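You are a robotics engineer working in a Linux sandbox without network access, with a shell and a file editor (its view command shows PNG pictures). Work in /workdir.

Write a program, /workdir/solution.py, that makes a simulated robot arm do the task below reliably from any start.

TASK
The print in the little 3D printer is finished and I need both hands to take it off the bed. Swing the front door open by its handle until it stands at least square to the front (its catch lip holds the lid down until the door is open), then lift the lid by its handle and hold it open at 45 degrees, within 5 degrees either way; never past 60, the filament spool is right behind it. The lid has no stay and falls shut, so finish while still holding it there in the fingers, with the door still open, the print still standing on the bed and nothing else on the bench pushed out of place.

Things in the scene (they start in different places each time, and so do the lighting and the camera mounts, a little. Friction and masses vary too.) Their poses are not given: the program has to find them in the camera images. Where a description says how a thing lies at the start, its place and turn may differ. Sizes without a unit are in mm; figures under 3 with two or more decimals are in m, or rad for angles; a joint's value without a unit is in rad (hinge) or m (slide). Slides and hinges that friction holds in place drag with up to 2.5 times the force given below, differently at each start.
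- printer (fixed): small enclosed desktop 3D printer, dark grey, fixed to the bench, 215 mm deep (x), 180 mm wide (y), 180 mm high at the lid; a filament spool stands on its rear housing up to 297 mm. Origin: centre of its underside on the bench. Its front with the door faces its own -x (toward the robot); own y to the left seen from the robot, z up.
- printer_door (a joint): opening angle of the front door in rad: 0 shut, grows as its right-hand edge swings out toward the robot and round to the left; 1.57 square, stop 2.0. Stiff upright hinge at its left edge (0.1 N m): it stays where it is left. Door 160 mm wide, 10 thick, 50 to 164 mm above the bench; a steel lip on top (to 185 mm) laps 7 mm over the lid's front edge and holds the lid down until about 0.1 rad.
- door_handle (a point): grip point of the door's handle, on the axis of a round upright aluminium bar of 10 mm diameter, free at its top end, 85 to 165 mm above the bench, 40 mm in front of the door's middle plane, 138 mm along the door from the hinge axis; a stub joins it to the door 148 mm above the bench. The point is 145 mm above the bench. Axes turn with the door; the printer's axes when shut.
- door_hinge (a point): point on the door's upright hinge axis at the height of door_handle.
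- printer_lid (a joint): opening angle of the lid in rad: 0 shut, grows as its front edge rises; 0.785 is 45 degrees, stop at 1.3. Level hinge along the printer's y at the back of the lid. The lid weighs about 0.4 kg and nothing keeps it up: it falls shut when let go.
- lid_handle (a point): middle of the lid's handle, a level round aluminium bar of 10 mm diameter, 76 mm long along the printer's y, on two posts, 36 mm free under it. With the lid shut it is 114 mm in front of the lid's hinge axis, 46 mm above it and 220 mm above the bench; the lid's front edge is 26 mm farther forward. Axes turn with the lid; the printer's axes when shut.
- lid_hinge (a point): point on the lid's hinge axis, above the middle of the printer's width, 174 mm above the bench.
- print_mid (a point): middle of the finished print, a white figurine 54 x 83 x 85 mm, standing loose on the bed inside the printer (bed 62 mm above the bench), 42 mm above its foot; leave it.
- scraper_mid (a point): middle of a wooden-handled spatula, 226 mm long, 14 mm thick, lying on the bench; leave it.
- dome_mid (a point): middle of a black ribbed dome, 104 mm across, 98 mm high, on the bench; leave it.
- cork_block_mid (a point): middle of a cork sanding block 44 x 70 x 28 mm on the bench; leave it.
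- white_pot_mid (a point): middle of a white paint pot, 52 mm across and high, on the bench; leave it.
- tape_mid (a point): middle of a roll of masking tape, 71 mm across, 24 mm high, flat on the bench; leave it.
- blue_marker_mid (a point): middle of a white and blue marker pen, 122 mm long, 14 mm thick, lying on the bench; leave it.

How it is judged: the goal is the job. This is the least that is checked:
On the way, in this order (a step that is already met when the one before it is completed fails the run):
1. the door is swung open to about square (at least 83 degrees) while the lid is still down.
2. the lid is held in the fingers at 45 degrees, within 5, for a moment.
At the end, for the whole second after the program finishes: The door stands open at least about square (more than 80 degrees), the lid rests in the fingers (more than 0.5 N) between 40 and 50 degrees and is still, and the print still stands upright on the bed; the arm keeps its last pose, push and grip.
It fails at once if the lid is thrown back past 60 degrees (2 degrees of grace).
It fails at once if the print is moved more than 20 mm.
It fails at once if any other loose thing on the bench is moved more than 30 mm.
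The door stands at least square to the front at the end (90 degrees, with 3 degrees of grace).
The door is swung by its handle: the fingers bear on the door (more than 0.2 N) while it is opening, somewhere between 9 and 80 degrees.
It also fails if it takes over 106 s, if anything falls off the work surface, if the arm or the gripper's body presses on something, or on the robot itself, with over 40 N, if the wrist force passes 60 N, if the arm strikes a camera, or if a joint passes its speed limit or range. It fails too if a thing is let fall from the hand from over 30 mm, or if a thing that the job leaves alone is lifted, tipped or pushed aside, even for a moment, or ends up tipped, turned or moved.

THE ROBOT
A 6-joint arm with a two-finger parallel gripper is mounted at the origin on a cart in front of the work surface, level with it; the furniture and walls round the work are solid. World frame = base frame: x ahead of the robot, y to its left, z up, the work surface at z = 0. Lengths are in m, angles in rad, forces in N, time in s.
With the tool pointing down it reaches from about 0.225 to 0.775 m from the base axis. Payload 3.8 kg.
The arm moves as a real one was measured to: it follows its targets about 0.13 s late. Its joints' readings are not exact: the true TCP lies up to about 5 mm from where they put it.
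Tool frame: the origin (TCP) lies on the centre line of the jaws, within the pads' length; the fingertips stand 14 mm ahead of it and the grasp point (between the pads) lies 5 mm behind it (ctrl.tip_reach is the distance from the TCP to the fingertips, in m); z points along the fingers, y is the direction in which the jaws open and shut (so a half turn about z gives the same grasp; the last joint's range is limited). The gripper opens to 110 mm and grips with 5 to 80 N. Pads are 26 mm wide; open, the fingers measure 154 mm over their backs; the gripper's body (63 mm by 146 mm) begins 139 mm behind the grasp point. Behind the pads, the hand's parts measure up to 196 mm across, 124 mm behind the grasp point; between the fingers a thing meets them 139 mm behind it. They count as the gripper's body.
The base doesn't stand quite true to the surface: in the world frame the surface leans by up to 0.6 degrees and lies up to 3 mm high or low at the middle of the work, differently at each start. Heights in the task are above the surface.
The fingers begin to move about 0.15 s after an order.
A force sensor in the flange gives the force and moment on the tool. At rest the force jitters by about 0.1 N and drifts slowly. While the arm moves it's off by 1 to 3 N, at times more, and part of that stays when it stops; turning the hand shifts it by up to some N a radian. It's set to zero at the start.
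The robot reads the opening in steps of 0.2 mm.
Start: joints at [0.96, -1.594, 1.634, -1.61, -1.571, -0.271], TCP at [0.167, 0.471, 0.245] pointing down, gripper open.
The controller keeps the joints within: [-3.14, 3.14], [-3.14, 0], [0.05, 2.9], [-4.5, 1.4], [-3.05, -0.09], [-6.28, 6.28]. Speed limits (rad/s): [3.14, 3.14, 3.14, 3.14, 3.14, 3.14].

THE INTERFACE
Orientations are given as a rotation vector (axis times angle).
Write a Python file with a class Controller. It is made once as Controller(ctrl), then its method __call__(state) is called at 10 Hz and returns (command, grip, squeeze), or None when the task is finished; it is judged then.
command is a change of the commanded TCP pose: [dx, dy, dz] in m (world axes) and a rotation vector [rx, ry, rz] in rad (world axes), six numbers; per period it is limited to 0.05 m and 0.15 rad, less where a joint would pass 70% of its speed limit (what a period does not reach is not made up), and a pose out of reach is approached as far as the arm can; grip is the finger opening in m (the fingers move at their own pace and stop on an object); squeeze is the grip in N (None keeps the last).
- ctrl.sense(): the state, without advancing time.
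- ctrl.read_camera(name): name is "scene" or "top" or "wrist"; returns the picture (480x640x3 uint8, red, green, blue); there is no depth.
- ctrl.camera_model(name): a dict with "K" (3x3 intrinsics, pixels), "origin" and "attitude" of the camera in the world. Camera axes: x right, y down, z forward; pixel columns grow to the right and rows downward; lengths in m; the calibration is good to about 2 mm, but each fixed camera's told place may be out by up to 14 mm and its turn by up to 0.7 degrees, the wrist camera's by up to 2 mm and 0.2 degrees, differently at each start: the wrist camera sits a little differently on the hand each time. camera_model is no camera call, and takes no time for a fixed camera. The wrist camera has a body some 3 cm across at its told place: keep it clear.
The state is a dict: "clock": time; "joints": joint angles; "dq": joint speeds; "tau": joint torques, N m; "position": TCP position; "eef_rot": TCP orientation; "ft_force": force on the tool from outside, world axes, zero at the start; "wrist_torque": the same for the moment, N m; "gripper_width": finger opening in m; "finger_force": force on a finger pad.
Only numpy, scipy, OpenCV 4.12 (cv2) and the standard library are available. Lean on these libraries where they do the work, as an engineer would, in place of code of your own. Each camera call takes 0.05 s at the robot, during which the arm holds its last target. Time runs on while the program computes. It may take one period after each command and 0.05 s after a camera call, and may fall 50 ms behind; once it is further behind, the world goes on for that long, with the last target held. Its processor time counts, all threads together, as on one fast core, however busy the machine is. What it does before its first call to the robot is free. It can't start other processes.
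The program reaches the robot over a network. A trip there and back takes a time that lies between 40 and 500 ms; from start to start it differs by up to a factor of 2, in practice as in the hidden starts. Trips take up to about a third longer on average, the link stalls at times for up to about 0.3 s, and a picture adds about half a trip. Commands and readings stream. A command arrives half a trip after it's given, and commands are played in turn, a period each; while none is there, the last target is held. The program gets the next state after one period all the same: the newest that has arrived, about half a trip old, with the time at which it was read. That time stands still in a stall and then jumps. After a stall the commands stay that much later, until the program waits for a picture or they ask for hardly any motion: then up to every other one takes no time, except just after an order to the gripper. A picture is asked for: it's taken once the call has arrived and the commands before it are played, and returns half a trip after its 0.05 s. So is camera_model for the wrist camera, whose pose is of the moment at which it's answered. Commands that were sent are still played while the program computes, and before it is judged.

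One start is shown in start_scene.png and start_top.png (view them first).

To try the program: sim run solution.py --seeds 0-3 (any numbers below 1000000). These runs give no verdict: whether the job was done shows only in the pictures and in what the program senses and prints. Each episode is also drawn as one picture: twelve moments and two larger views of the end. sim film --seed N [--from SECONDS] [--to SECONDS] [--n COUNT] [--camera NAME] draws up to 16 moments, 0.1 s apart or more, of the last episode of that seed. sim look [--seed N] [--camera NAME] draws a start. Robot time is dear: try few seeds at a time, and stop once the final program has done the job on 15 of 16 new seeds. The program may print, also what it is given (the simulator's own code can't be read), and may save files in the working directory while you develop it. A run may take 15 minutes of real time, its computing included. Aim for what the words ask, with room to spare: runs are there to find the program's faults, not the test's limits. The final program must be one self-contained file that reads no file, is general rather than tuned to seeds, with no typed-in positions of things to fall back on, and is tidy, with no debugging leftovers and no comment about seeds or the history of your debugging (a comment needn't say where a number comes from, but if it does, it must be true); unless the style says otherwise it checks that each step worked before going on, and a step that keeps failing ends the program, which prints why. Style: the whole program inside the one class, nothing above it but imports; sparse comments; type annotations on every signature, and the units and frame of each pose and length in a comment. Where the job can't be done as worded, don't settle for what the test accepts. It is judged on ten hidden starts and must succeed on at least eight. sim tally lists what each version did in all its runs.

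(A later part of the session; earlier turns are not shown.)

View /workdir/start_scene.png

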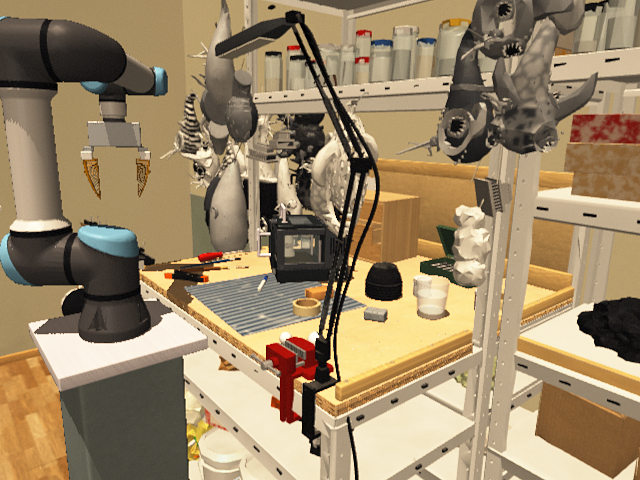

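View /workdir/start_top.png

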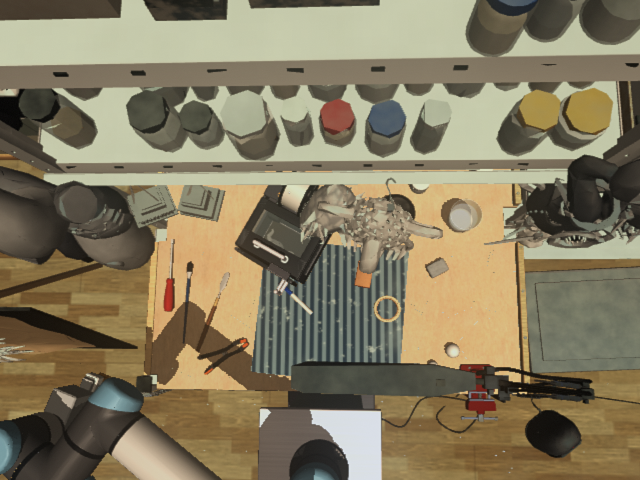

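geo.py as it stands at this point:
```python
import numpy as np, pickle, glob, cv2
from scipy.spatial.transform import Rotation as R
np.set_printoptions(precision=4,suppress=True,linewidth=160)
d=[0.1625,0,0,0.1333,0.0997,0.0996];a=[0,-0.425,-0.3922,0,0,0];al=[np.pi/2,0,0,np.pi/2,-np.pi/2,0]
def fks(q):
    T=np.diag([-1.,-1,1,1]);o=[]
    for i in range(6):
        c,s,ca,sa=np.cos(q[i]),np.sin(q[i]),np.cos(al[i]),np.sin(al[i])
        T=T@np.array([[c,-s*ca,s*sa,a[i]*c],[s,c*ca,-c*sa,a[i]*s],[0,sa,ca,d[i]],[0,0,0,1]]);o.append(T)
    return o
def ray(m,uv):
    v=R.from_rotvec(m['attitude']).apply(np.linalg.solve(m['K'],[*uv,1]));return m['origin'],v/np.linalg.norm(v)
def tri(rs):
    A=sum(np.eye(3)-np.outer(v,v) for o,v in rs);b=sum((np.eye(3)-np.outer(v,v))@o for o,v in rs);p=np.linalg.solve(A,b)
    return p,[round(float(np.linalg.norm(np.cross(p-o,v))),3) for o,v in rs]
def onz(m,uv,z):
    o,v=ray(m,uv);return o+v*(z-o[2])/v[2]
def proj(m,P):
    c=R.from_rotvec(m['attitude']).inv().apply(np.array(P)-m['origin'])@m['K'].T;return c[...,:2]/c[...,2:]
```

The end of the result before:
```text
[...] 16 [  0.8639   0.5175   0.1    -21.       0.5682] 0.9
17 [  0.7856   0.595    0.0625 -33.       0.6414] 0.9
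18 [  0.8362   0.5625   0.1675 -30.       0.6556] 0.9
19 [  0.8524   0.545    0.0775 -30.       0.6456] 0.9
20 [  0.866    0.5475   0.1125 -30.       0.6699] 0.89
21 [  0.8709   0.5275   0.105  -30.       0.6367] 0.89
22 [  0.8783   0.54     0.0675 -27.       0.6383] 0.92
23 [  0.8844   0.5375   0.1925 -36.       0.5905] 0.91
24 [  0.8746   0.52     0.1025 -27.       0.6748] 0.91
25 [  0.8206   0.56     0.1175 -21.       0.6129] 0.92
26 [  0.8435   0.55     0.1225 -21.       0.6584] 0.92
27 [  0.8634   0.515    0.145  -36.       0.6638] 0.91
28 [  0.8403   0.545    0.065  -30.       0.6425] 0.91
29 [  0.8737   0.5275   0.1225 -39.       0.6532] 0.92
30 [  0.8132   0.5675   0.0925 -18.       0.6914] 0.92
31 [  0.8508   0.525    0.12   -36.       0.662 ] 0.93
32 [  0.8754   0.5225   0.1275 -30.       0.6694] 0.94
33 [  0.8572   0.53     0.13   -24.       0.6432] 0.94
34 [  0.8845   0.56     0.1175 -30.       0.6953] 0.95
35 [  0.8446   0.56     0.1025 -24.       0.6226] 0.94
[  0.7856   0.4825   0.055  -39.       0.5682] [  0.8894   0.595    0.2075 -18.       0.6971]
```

```bash
cd /workdir; cat >> geo.py <<'E'
from scipy.optimize import least_squares
TOOL=np.array([[0,-1,0,0],[1,0,0,0],[0,0,1,.2272],[0,0,0,1.]])
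Q0=np.array([0.96,-1.594,1.634,-1.61,-1.571,-0.271])
def ik(p,r,q):
    def f(q):
        T=fks(q)[-1]@TOOL;return np.r_[T[:3,3]-p,.3*(R.from_matrix(T[:3,:3])*r.inv()).as_rotvec()]
    return least_squares(f,q,method='lm').x
E
cat > t3.py <<'E'
from geo import *
D=[D for D in [pickle.load(open(f,'rb')) for f in glob.glob('d/p0*')] if abs(D['top'][1]['origin'][2]-1.4531)<1e-3][0]
S,Tp,W=D['scene'][1],D['top'][1],D['wrist'][1]
print('black tip',tri([ray(W,(297,28)),ray(Tp,(130,344))]))
print('cube',tri([ray(W,(352,215)),ray(Tp,(140,385))]))
print('left fig knob',tri([ray(S,(237,83)),ray(Tp,(76,205))]))
print('left fig belly',tri([ray(S,(235,135)),ray(Tp,(110,235))]))
print('plate',tri([ray(S,(280,148)),ray(Tp,(201,203))]))
print('fig dark',tri([ray(S,(305,190)),ray(Tp,(320,212))]))
print('fig leg',tri([ray(S,(310,175)),ray(Tp,(373,270))]))
print('spikes',tri([ray(S,(165,160)),ray(Tp,(10,350))]))
for z in(.45,.5,.55,.6):print(onz(Tp,(250,185),z),onz(S,(300,114),z),onz(S,(300,93),z))
def side(p): # printer frame
    z=np.array([np.cos(p),0,-np.sin(p)]);x=np.array([0,-1,0]);return R.from_matrix(np.c_[x,np.cross(z,x),z])
for (x,y,yaw) in [(.48,.21,-39),(.48,.21,-17),(.6,.05,-39),(.6,.05,-17),(.5,.06,-39),(.5,.06,-17),(.57,.2,-39)]:
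  Rp=R.from_euler('z',yaw,degrees=True);h=np.array([x,y,.22]);print(x,y,yaw)
  q=Q0
  dn=R.from_matrix(np.diag([1.,-1,-1]))
  for nm,off,r in [('above',[-.072,-.058,0],dn),('open',[-.166,.132,0],R.from_euler('z',-95,degrees=True)*dn),('pre45',[-.06,0,.06],side(.8)),('pre30',[-.06,0,.035],side(.52)),('pre20',[-.06,0,.02],side(.35)),('g20',[0,0,0],side(.35)),('f55',[.066,0,.067],side(.96)),('f65',[.066,0,.067],side(1.13))]:
    q=ik(h+Rp.apply(off),Rp*r,q);F=fks(q);print('  ',nm.ljust(6),q.round(2),'elb',F[1][:3,3].round(2),'w1',F[2][:3,3].round(2),'w2',F[4][:3,3].round(2))
E
python3 t3.py
```

```text
black tip (array([ 0.263 ,  0.9034, -1.0085]), [0.005, 0.005])
cube (array([0.2142, 0.465 , 0.0363]), [0.007, 0.007])
left fig knob (array([0.5751, 0.3577, 0.6354]), [0.003, 0.003])
left fig belly (array([0.556 , 0.3726, 0.4667]), [0.007, 0.007])
plate (array([0.6263, 0.2144, 0.4176]), [0.009, 0.009])
fig dark (array([0.6007, 0.0052, 0.2992]), [0.024, 0.024])
fig leg (array([ 0.4904, -0.119 ,  0.3526]), [0.001, 0.001])
spikes (array([0.361 , 0.5773, 0.3988]), [0.03, 0.03])
[0.6459 0.1178 0.45  ] [-0.2958 -1.0979  0.45  ] [-0.2942 -1.0959  0.45  ]
[0.6339 0.1091 0.5   ] [ 0.3806 -0.2306  0.5   ] [ 0.0633 -0.6393  0.5   ]
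[0.6218 0.1005 0.55  ] [1.057  0.6368 0.55  ] [ 0.4208 -0.1826  0.55  ]
[0.6098 0.0918 0.6   ] [1.7334 1.5042 0.6   ] [0.7783 0.274  0.6   ]
0.48 0.21 -39
   above  [ 0.19 -1.74  1.83 -1.66 -1.57 -2.27] elb [-0.07 -0.01  0.58] w1 [0.31 0.06 0.55] w2 [0.39 0.21 0.55]
   open   [ 0.54 -1.34  1.42 -1.65 -1.57 -0.26] elb [0.08 0.05 0.58] w1 [0.42 0.25 0.55] w2 [0.43 0.42 0.55]
   pre45  [ 0.7  -1.65  1.88 -1.98 -2.32 -0.26] elb [-0.02 -0.02  0.59] w1 [0.27 0.23 0.5 ] w2 [0.26 0.39 0.51]
   pre30  [ 0.82 -1.55  2.03 -2.17 -2.62 -0.13] elb [0.01 0.01 0.59] w1 [0.24 0.26 0.41] w2 [0.21 0.43 0.42]
   pre20  [ 0.87 -1.45  2.1  -2.26 -2.79 -0.05] elb [0.03 0.04 0.58] w1 [0.23 0.28 0.35] w2 [0.19 0.44 0.35]
   g20    [ 0.74 -1.36  2.17 -2.76 -2.76 -0.41] elb [0.06 0.06 0.58] w1 [0.26 0.24 0.3 ] w2 [0.24 0.4  0.33]
   f55    [ 0.36 -1.62  1.78 -2.08 -2.09 -0.62] elb [-0.02 -0.01  0.59] w1 [0.34 0.13 0.52] w2 [0.39 0.29 0.55]
   f65    [ 0.27 -1.6   1.68 -1.92 -1.93 -0.67] elb [-0.01 -0.    0.59] w1 [0.37 0.1  0.56] w2 [0.42 0.26 0.58]
0.48 0.21 -17
   above  [ 0.11 -1.76  1.84 -1.66 -1.57 -2.74] elb [-0.08 -0.01  0.58] w1 [0.31 0.03 0.55] w2 [0.39 0.18 0.55]
   open   [ 0.56 -1.52  1.63 -1.67 -1.57 -0.62] elb [0.02 0.01 0.59] w1 [0.35 0.22 0.55] w2 [0.36 0.38 0.55]
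   pre45  [ 0.58 -1.88  2.15 -2.4  -2.14 -0.86] elb [-0.11 -0.07  0.57] w1 [0.21 0.14 0.46] w2 [0.2  0.29 0.51]
   pre30  [ 0.72 -1.74  2.37 -2.94 -2.4  -0.89] elb [-0.05 -0.05  0.58] w1 [0.18 0.16 0.35] w2 [0.15 0.31 0.42]
   pre20  [ 0.78 -1.53  2.45 -3.41 -2.55 -1.  ] elb [0.01 0.01 0.59] w1 [0.18 0.18 0.27] w2 [0.13 0.32 0.35]
   g20    [ 0.63 -1.4   2.43 -3.62 -2.42 -1.14] elb [0.06 0.04 0.58] w1 [0.22 0.16 0.25] w2 [0.19 0.3  0.33]
   f55    [ 0.28 -1.69  1.9  -2.31 -1.89 -1.08] elb [-0.05 -0.01  0.58] w1 [0.32 0.09 0.5 ] w2 [0.36 0.25 0.55]
   f65    [ 0.23 -1.64  1.75 -2.06 -1.79 -1.09] elb [-0.03 -0.01  0.59] w1 [0.35 0.08 0.54] w2 [0.41 0.23 0.58]
0.6 0.05 -39
   above  [-0.17 -1.56  1.67 -1.67 -1.57 -2.63] elb [ 0.   -0.    0.59] w1 [ 0.39 -0.06  0.55] w2 [0.51 0.05 0.55]
   open   [ 0.21 -1.32  1.39 -1.64 -1.57 -0.59] elb [0.1  0.02 0.57] w1 [0.49 0.11 0.55] w2 [0.55 0.26 0.55]
   pre45  [ 0.24 -1.66  1.98 -2.42 -2.16 -0.81] elb [-0.04 -0.01  0.59] w1 [0.33 0.08 0.46] w2 [0.38 0.23 0.51]
   pre30  [ 0.36 -1.53  2.18 -2.94 -2.41 -0.87] elb [0.02 0.01 0.59] w1 [0.31 0.12 0.35] w2 [0.33 0.27 0.42]
   pre20  [ 0.41 -1.36  2.24 -3.36 -2.55 -0.99] elb [0.08 0.04 0.58] w1 [0.31 0.13 0.27] w2 [0.31 0.28 0.35]
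   g20    [ 0.28 -1.25  2.2  -3.52 -2.45 -1.11] elb [0.13 0.04 0.57] w1 [0.35 0.1  0.25] w2 [0.36 0.24 0.33]
   f55    [-0.01 -1.49  1.7  -2.28 -1.93 -1.  ] elb [ 0.03 -0.    0.59] w1 [ 0.42 -0.01  0.51] w2 [0.51 0.13 0.55]
   f65    [-0.07 -1.45  1.55 -2.04 -1.82 -1.01] elb [ 0.05 -0.    0.58] w1 [ 0.44 -0.03  0.55] w2 [0.54 0.1  0.58]
0.6 0.05 -17
   above  [-0.23 -1.55  1.66 -1.67 -1.57 -3.08] elb [ 0.01 -0.    0.59] w1 [ 0.39 -0.09  0.55] w2 [0.51 0.02 0.55]
   open   [ 0.18 -1.52  1.62 -1.67 -1.57 -1.  ] elb [0.02 0.   0.59] w1 [0.41 0.08 0.55] w2 [0.48 0.22 0.55]
   pre45  [ 0.   -1.86  2.18 -2.64 -1.78 -1.35] elb [-0.12 -0.    0.57] w1 [0.25 0.   0.45] w2 [0.32 0.13 0.51]
   pre30  [ 0.06 -1.75  2.43 -3.28 -1.88 -1.39] elb [-0.08 -0.    0.58] w1 [0.23 0.01 0.33] w2 [0.27 0.15 0.42]
   pre20  [ 0.09 -1.54  2.54 -3.76 -1.94 -1.43] elb [0.01 0.   0.59] w1 [0.23 0.02 0.26] w2 [0.25 0.16 0.35]
   g20    [ 0.02 -1.38  2.44 -3.83 -1.87 -1.46] elb [0.08 0.   0.58] w1 [0.27 0.01 0.24] w2 [0.31 0.14 0.33]
   f55    [-0.1  -1.55  1.78 -2.4  -1.68 -1.41] elb [ 0.01 -0.    0.59] w1 [ 0.39 -0.04  0.5 ] w2 [0.48 0.09 0.55]
   f65    [-0.12 -1.48  1.6  -2.12 -1.65 -1.41] elb [ 0.04 -0.    0.59] w1 [ 0.42 -0.05  0.54] w2 [0.53 0.07 0.58]
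0.5 0.06 -39
   above  [-0.18 -1.81  1.88 -1.64 -1.57 -2.64] elb [-0.1   0.02  0.58] w1 [ 0.29 -0.05  0.55] w2 [0.41 0.06 0.55]
   open   [ 0.28 -1.52  1.63 -1.67 -1.57 -0.53] elb [0.02 0.01 0.59] w1 [0.39 0.11 0.55] w2 [0.45 0.27 0.55]
   pre45  [ 0.35 -1.87  2.13 -2.29 -2.21 -0.7 ] elb [-0.12 -0.04  0.57] w1 [0.24 0.09 0.47] w2 [0.28 0.24 0.51]
   pre30  [ 0.49 -1.74  2.33 -2.76 -2.5  -0.7 ] elb [-0.06 -0.03  0.58] w1 [0.22 0.12 0.36] w2 [0.23 0.28 0.42]
   pre20  [ 0.56 -1.54  2.42 -3.18 -2.66 -0.79] elb [0.01 0.01 0.59] w1 [0.22 0.14 0.29] w2 [0.21 0.29 0.35]
   g20    [ 0.39 -1.42  2.41 -3.48 -2.54 -1.01] elb [0.06 0.03 0.58] w1 [0.26 0.11 0.25] w2 [0.26 0.25 0.33]
   f55    [ 0.01 -1.73  1.92 -2.26 -1.94 -0.98] elb [-0.07 -0.    0.58] w1 [0.32 0.   0.51] w2 [0.41 0.14 0.55]
   f65    [-0.06 -1.68  1.78 -2.03 -1.82 -1.  ] elb [-0.05  0.    0.58] w1 [ 0.34 -0.02  0.55] w2 [0.44 0.11 0.58]
0.5 0.06 -17
   above  [-0.27 -1.8   1.88 -1.65 -1.57 -3.11] elb [-0.09  0.03  0.58] w1 [ 0.28 -0.08  0.55] w2 [0.41 0.03 0.55]
   open   [ 0.25 -1.72  1.81 -1.66 -1.57 -0.94] elb [-0.06 -0.02  0.58] w1 [0.32 0.08 0.55] w2 [0.38 0.23 0.55]
   pre45  [ 0.05 -2.13  2.33 -2.5  -1.81 -1.32] elb [-0.23 -0.01  0.52] w1 [0.16 0.01 0.45] w2 [0.22 0.14 0.51]
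   pre30  [ 0.15 -2.04  2.6  -3.14 -1.95 -1.34] elb [-0.19 -0.03  0.54] w1 [0.14 0.02 0.33] w2 [0.17 0.16 0.42]
   pre20  [ 0.21 -1.78  2.72 -3.69 -2.04 -1.38] elb [-0.09 -0.02  0.58] w1 [0.14 0.03 0.26] w2 [0.15 0.17 0.35]
   g20    [ 0.08 -1.57  2.66 -3.86 -1.92 -1.44] elb [0.   0.   0.59] w1 [0.18 0.01 0.24] w2 [0.21 0.15 0.33]
   f55    [-0.1  -1.79  2.   -2.37 -1.68 -1.41] elb [-0.09  0.01  0.58] w1 [ 0.29 -0.03  0.5 ] w2 [0.38 0.1  0.55]
   f65    [-0.12 -1.72  1.83 -2.11 -1.64 -1.41] elb [-0.06  0.01  0.58] w1 [ 0.32 -0.04  0.54] w2 [0.43 0.08 0.58]
0.57 0.2 -39
   above  [ 0.14 -1.55  1.65 -1.67 -1.57 -2.32] elb [0.01 0.   0.59] w1 [0.4  0.05 0.55] w2 [0.48 0.2  0.55]
   open   [ 0.46 -1.19  1.21 -1.6  -1.57 -0.34] elb [0.14 0.07 0.56] w1 [0.49 0.24 0.55] w2 [0.52 0.41 0.55]
   pre45  [ 0.57 -1.52  1.78 -2.13 -2.29 -0.43] elb [0.02 0.01 0.59] w1 [0.34 0.22 0.49] w2 [0.35 0.38 0.51]
   pre30  [ 0.68 -1.42  1.95 -2.45 -2.58 -0.41] elb [0.05 0.04 0.58] w1 [0.31 0.25 0.38] w2 [0.3  0.42 0.42]
   pre20  [ 0.73 -1.3   2.02 -2.72 -2.76 -0.45] elb [0.09 0.08 0.57] w1 [0.31 0.27 0.31] w2 [0.28 0.43 0.35]
   g20    [ 0.61 -1.21  2.03 -3.05 -2.7  -0.7 ] elb [0.12 0.09 0.56] w1 [0.34 0.24 0.27] w2 [0.33 0.39 0.33]
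   f55    [ 0.28 -1.44  1.61 -2.12 -2.06 -0.7 ] elb [0.05 0.02 0.58] w1 [0.42 0.12 0.52] w2 [0.48 0.28 0.55]
   f65    [ 0.21 -1.41  1.49 -1.93 -1.91 -0.73] elb [0.06 0.01 0.58] w1 [0.45 0.1  0.55] w2 [0.51 0.25 0.58]
```

```bash
cd /workdir; cat > probe1.py <<'E'
import numpy as np, cv2, pickle
from scipy.spatial.transform import Rotation as R
class Controller:
    def __init__(s, ctrl):
        s.c=ctrl; s.g=s.run(); s.D=[]
    def __call__(s, st):
        s.st=st; return next(s.g,None)
    def move(s,p,r):
        n=int(max(np.linalg.norm(p-s.p)/.1,(r*s.r.inv()).magnitude()/.5,.5)*10)
        dp=p-s.p;dr=(r*s.r.inv()).as_rotvec()
        for k in np.diff(.5-.5*np.cos(np.linspace(0,np.pi,n+1))): yield np.r_[dp*k,dr*k],.11,20
        s.p,s.r=p,r
    def snap(s):
        for _ in range(5): yield np.zeros(6),.11,20
        s.D.append((s.c.read_camera('wrist'),s.c.camera_model('wrist'),s.c.sense())); print(s.D[-1][2]['position']-s.p,s.st['ft_force'],s.st['clock'])
    def run(s):
        s.p=s.st['position'];s.r=R.from_rotvec(s.st['eef_rot'])
        img,m=s.c.read_camera('top'),s.c.camera_model('top')
        s.D+=[(img,m,s.st),(s.c.read_camera('scene'),s.c.camera_model('scene'),s.st)]
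        k=int(np.argmin([np.abs(cv2.imread(f'd/top_{i}.png')[...,::-1]*1.-img).mean() for i in range(36)]))
        _,x,y,yaw,_=np.load('d/poses.npy')[k]
        Rp=R.from_euler('z',yaw,degrees=True);h=np.array([x,y,.22]);dn=R.from_matrix(np.diag([1.,-1,-1]))
        def side(p,sk):
            z=np.array([np.cos(p),0,-np.sin(p)]);x=np.array([0,-1,0]);return R.from_euler('z',sk)*R.from_matrix(np.c_[x,np.cross(z,x),z])
        for off,r in [([-.14,-.03,0],R.from_euler('y',-.35)*dn),([-.072,-.058,-.01],dn),([-.12,-.04,.02],side(.7,.25)),([-.07,-.02,.02],side(.4,.25))]:
            yield from s.move(h+Rp.apply(off),Rp*r); yield from s.snap()
        pickle.dump(s.D,open(f'd/p1_{k}.pkl','wb'))
E
sim run probe1.py --seeds 17; sim run probe1.py --seeds 23; python3 -c "
from geo import *
for k in (17,23):
  I=[cv2.resize(d[0][...,::-1],None,fx=1.5,fy=1.5,interpolation=cv2.INTER_CUBIC) for d in pickle.load(open(f'd/p1_{k}.pkl','rb'))[2:]]
  cv2.imwrite(f'v{k}.png',np.vstack([np.hstack(I[:2]),np.hstack(I[2:])]))"
```

View /workdir/v17.png

View /workdir/v23.png

```text
seed 17: ran (17.18 s, 0.4 s of it while the program computed)
  peaks (forces smoothed over 0.04 s; joint_speed as a share of its limit): {'wrist_N': 1.52, 'joint_speed': 0.58}
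  printed:
    [5.79075372e-06 2.12953785e-06 7.92321437e-06] [-2.06574088 -2.10870272 -0.46254201] 6.3917
    [ 3.59305247e-06 -1.62394998e-07  5.52766649e-06] [-2.27541522 -2.14537812  0.25875114] 8.5
    [1.61898168e-06 1.17298796e-06 1.92139718e-06] [ 1.5508087  -0.38919752 -0.89033899] 12.8667
    [ 5.98665591e-07 -6.46073778e-07  5.30296501e-06] [ 1.49439719 -0.15984316 -1.54377997] 14.7917
seed 17 drawn, picture: /workdir/pics/film_3_17.png
1 run
seed 23: ran (16.13 s, 0.42 s of it while the program computed)
  peaks (forces smoothed over 0.04 s; joint_speed as a share of its limit): {'wrist_N': 1.52, 'joint_speed': 0.54}
  printed:
    [-1.85040976e-06  9.65907997e-07  4.50017639e-06] [-6.46961469  5.23597174 -1.20009147] 5.05
    [ 2.50772753e-07 -3.17892205e-06  5.19187679e-06] [-5.12001623  4.71334388 -0.43786841] 7.0583
    [2.37010580e-07 4.71746782e-07 6.01586133e-06] [-1.02238748  0.40100512  4.31713402] 11.725
    [ 5.32351135e-07 -2.26316944e-07  5.01455327e-06] [-2.50348777  1.22020524  4.42412215] 13.7417
seed 23 drawn, picture: /workdir/pics/film_4_23.png
1 run
```

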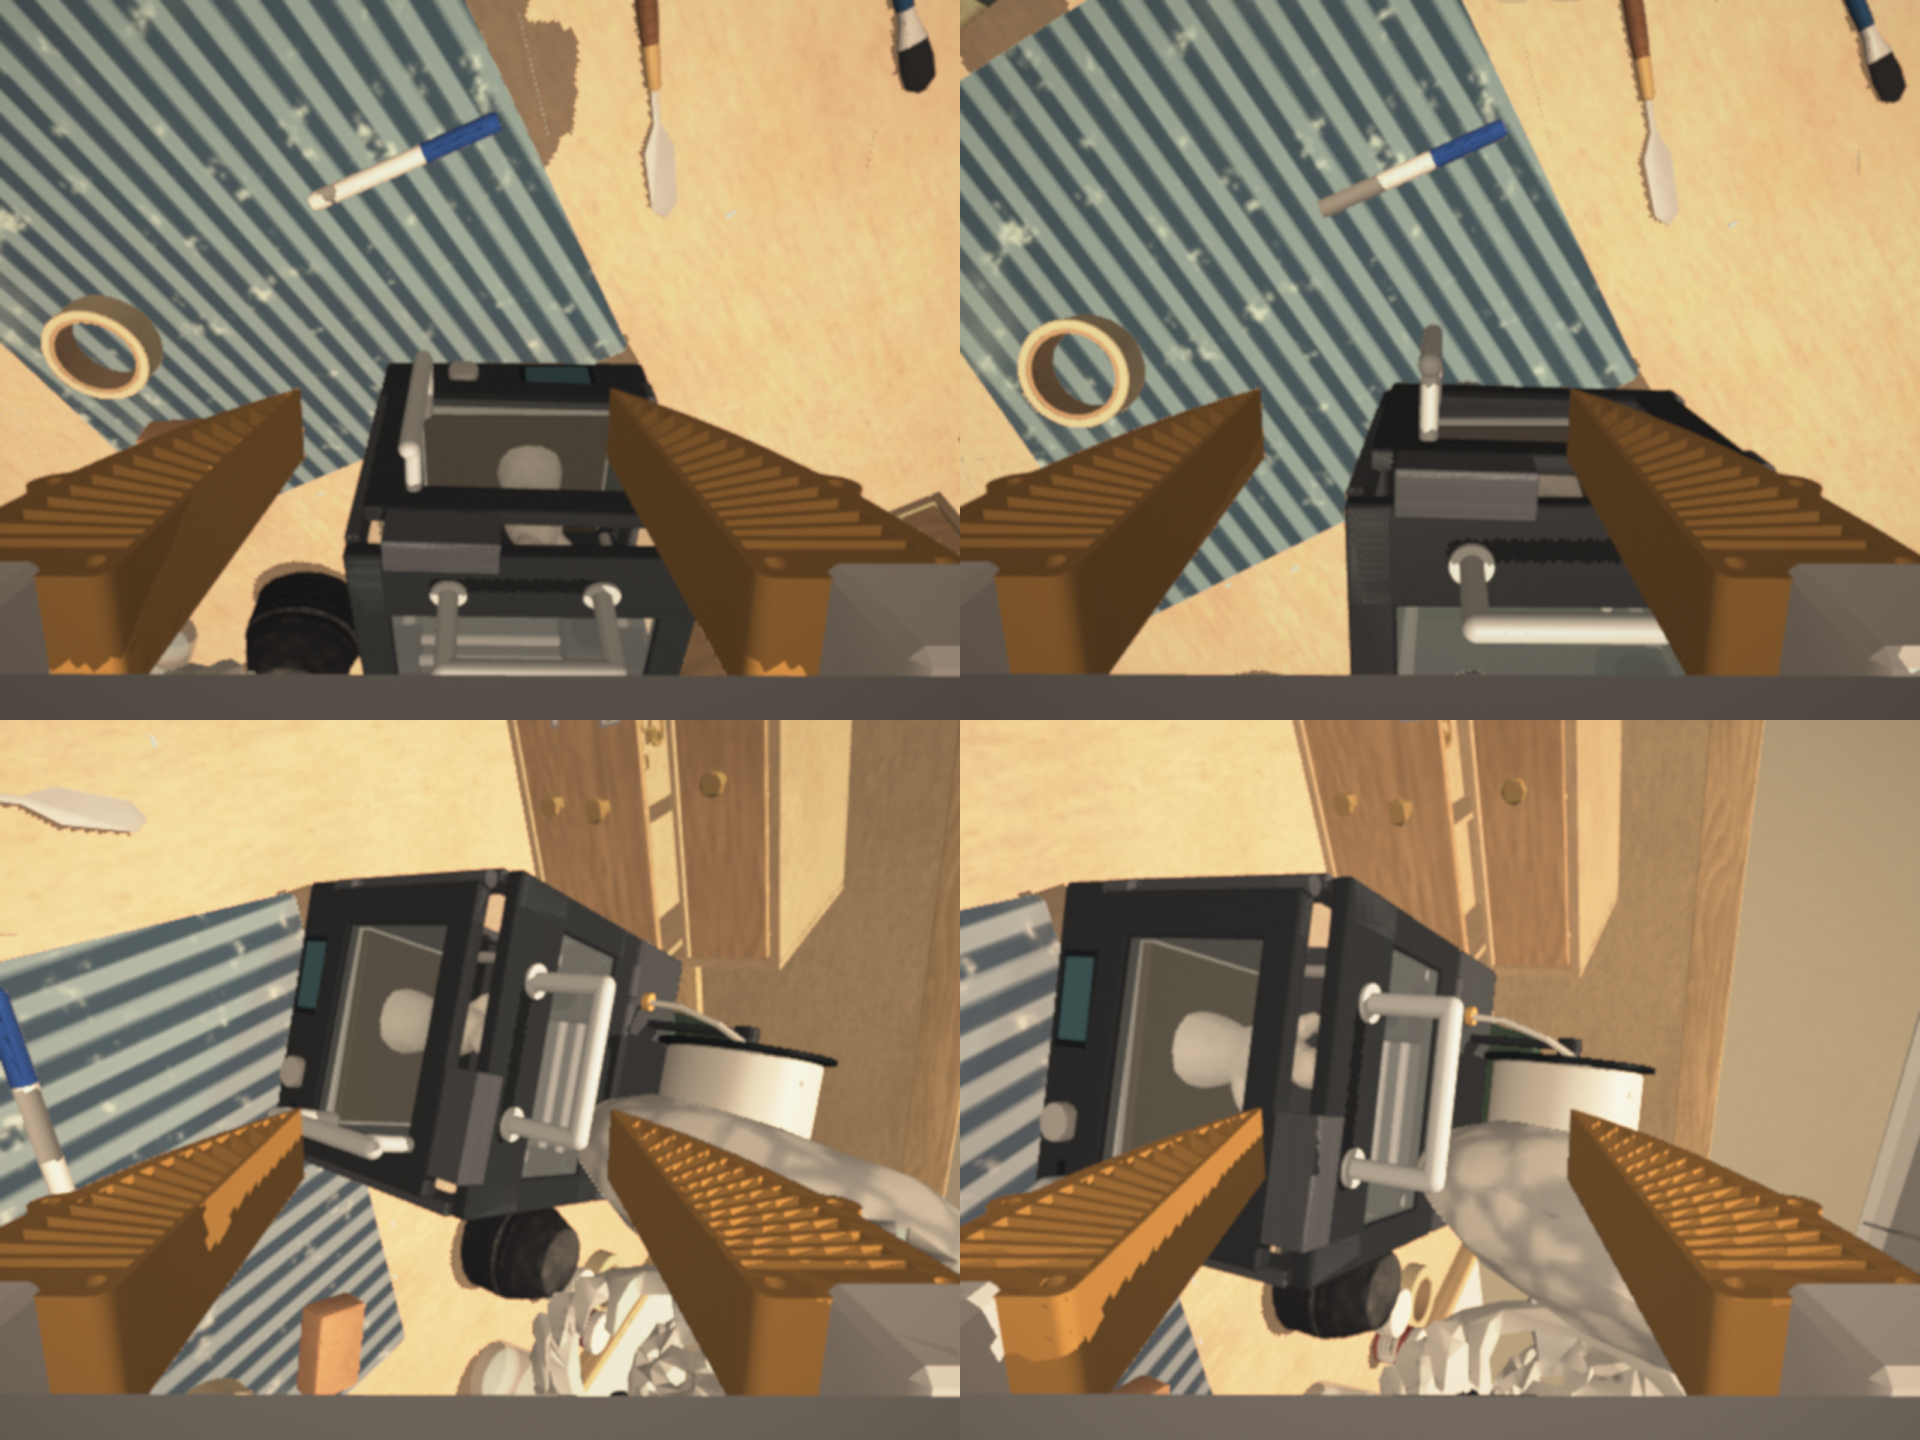

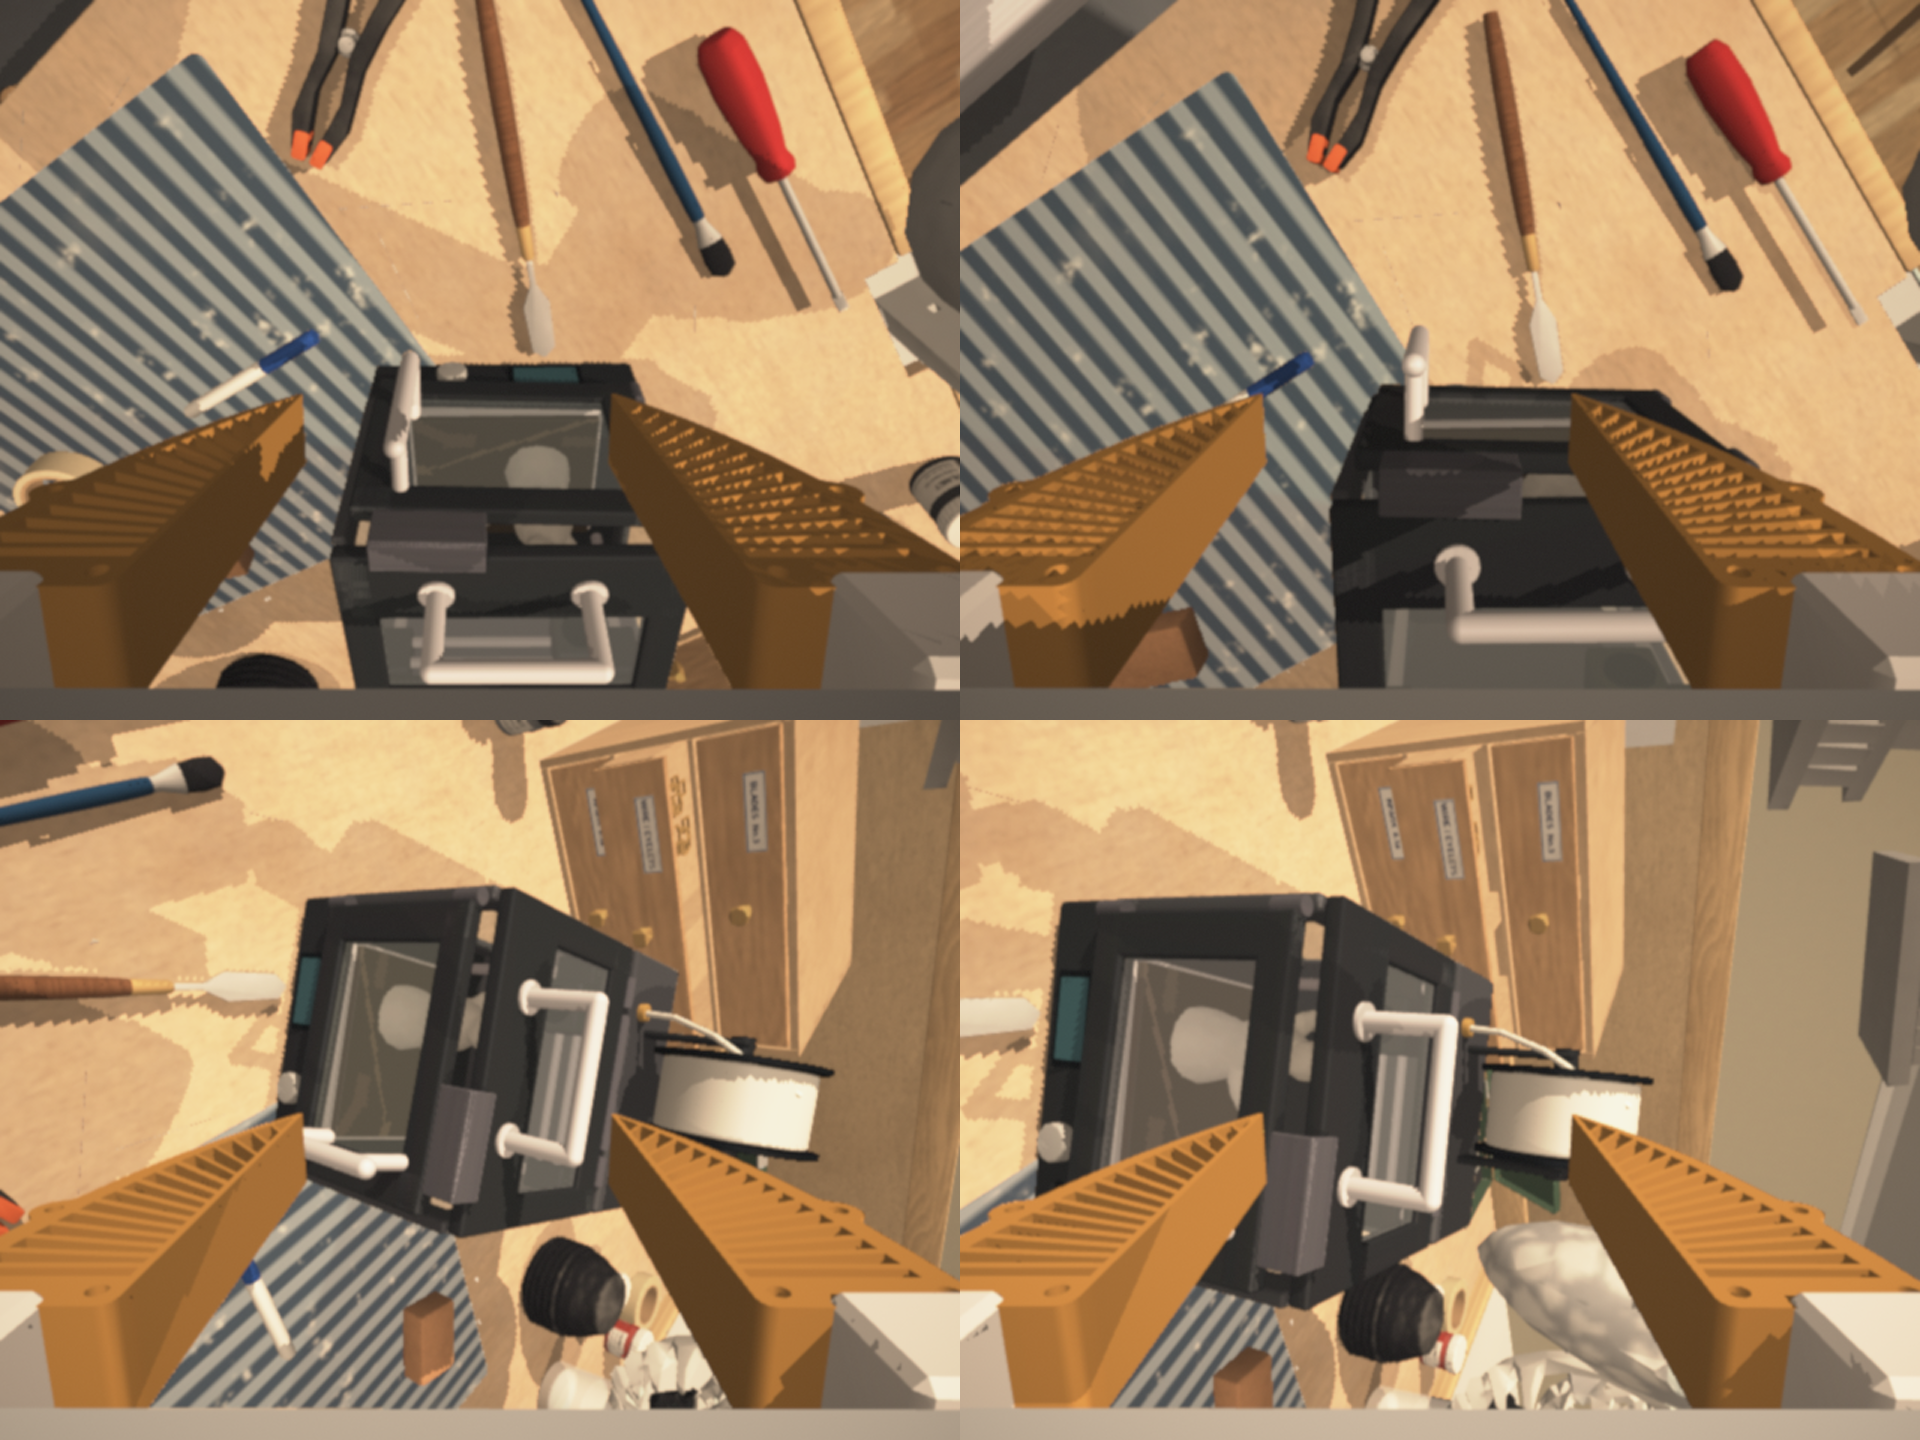

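```bash
cd /workdir; cat > t4.py <<'E'
from geo import *
from scipy.ndimage import map_coordinates as mc
def rods(e):
    dx,dy,py=e
    return np.array([[[0,-.03,0],[0,.03,0]],[[0,py,-.008],[0,py,-.03]],[[0,-py,-.008],[0,-py,-.03]],[[dx,dy,-.13],[dx,dy,-.06]],[[dx+.01,dy,-.072],[dx+.03,dy,-.072]]])
def sil(x,m):
    r=rods(x[4:7]);t=np.linspace(0,1,12)[:,None,None];Rz=R.from_euler('z',x[3])
    P=Rz.apply((r[:,0]*(1-t)+r[:,1]*t).reshape(-1,3))+x[:3];A=Rz.apply(np.tile(r[:,1]-r[:,0],(12,1)))
    N=np.cross(A,P-m['origin']);N/=np.linalg.norm(N,axis=1)[:,None]
    P=np.r_[P,P];N=np.r_[N,-N];rad=np.tile(x[7:12],24)[:,None];u=proj(m,P+rad*N);n=proj(m,P+.006*N)-proj(m,P)
    return u,n/np.linalg.norm(n,axis=1)[:,None]
out=[]
for k in (17,23):
  D=pickle.load(open(f'd/p1_{k}.pkl','rb'))[2:];_,a,b,yaw,_=np.load('d/poses.npy')[k]
  px={17:[(611,988-720),(581,1143-720),(1455-960,1005-720),(1436-960,1184-720)],23:[(602,1000-720),(574,1159-720),(1447-960,1025-720),(1431-960,1202-720)]}[k]
  e=[tri([ray(D[2][1],np.array(px[i])/1.5),ray(D[3][1],np.array(px[i+2])/1.5)])[0] for i in(0,1)];print(e,a,b)
  x=np.r_[(e[0]+e[1])/2,np.radians(yaw),-.072,-.058,.038,[.005]*5]
  for w in(12,8,5,3,3):
    M=[]
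    for im,m,_ in D:
        g=cv2.GaussianBlur(np.sqrt(im.min(2).astype(np.float32)),(0,0),.7);u,n=sil(x,m);s=np.arange(-w,w+.01,.25)
        q=u[:,None]+s[:,None]*n[:,None];f=lambda q:mc(g,[q[...,1],q[...,0]],order=1,mode='nearest');gr=f(q-.7*n[:,None])-f(q+.7*n[:,None])
        M.append((u+s[gr.argmax(1)][:,None]*n,n,gr.max(1)>.5))
    def res(x):return np.concatenate([(((sil(x,d[1])[0]-u)*n).sum(1))[ok] for d,(u,n,ok) in zip(D,M)])
    o=least_squares(res,x,loss='cauchy',f_scale=.7,x_scale=.001);x=o.x
  print(k,x*1000,np.degrees(x[3]),np.median(abs(o.fun)),len(o.fun))
  row=[]
  for im,m,_ in D:
    v=cv2.resize(im[150:470,180:440,::-1],None,fx=2,fy=2,interpolation=cv2.INTER_CUBIC)
    for p in sil(x,m)[0]:cv2.circle(v,tuple(int(round(c)) for c in (p-[180,150])*2+.5),1,(0,0,255),-1)
    row.append(v)
  out.append(np.hstack(row))
cv2.imwrite('m.png',np.vstack(out))
E
python3 t4.py
```

View /workdir/m.png

```text
[array([0.6247, 0.0935, 0.218 ]), array([0.5704, 0.0318, 0.222 ])] 0.5950000000000004 0.06250000000000044
17 [ 591.73     66.3824  223.4275 -592.0998  -67.5875  -57.4108   39.082     3.0154    4.7348    5.1278    6.8127    3.9589] -33.924820190890784 0.46722557802282816 295
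[array([0.556 , 0.2198, 0.2189]), array([0.5037, 0.159 , 0.2218])] 0.5375000000000003 0.19250000000000056
23 [ 528.5754  191.6487  220.8048 -624.4095  -65.5516  -56.1662   37.9       5.4263    5.0727    5.0626    7.2254    3.9466] -35.77603166059715 0.950265698747944 364
```

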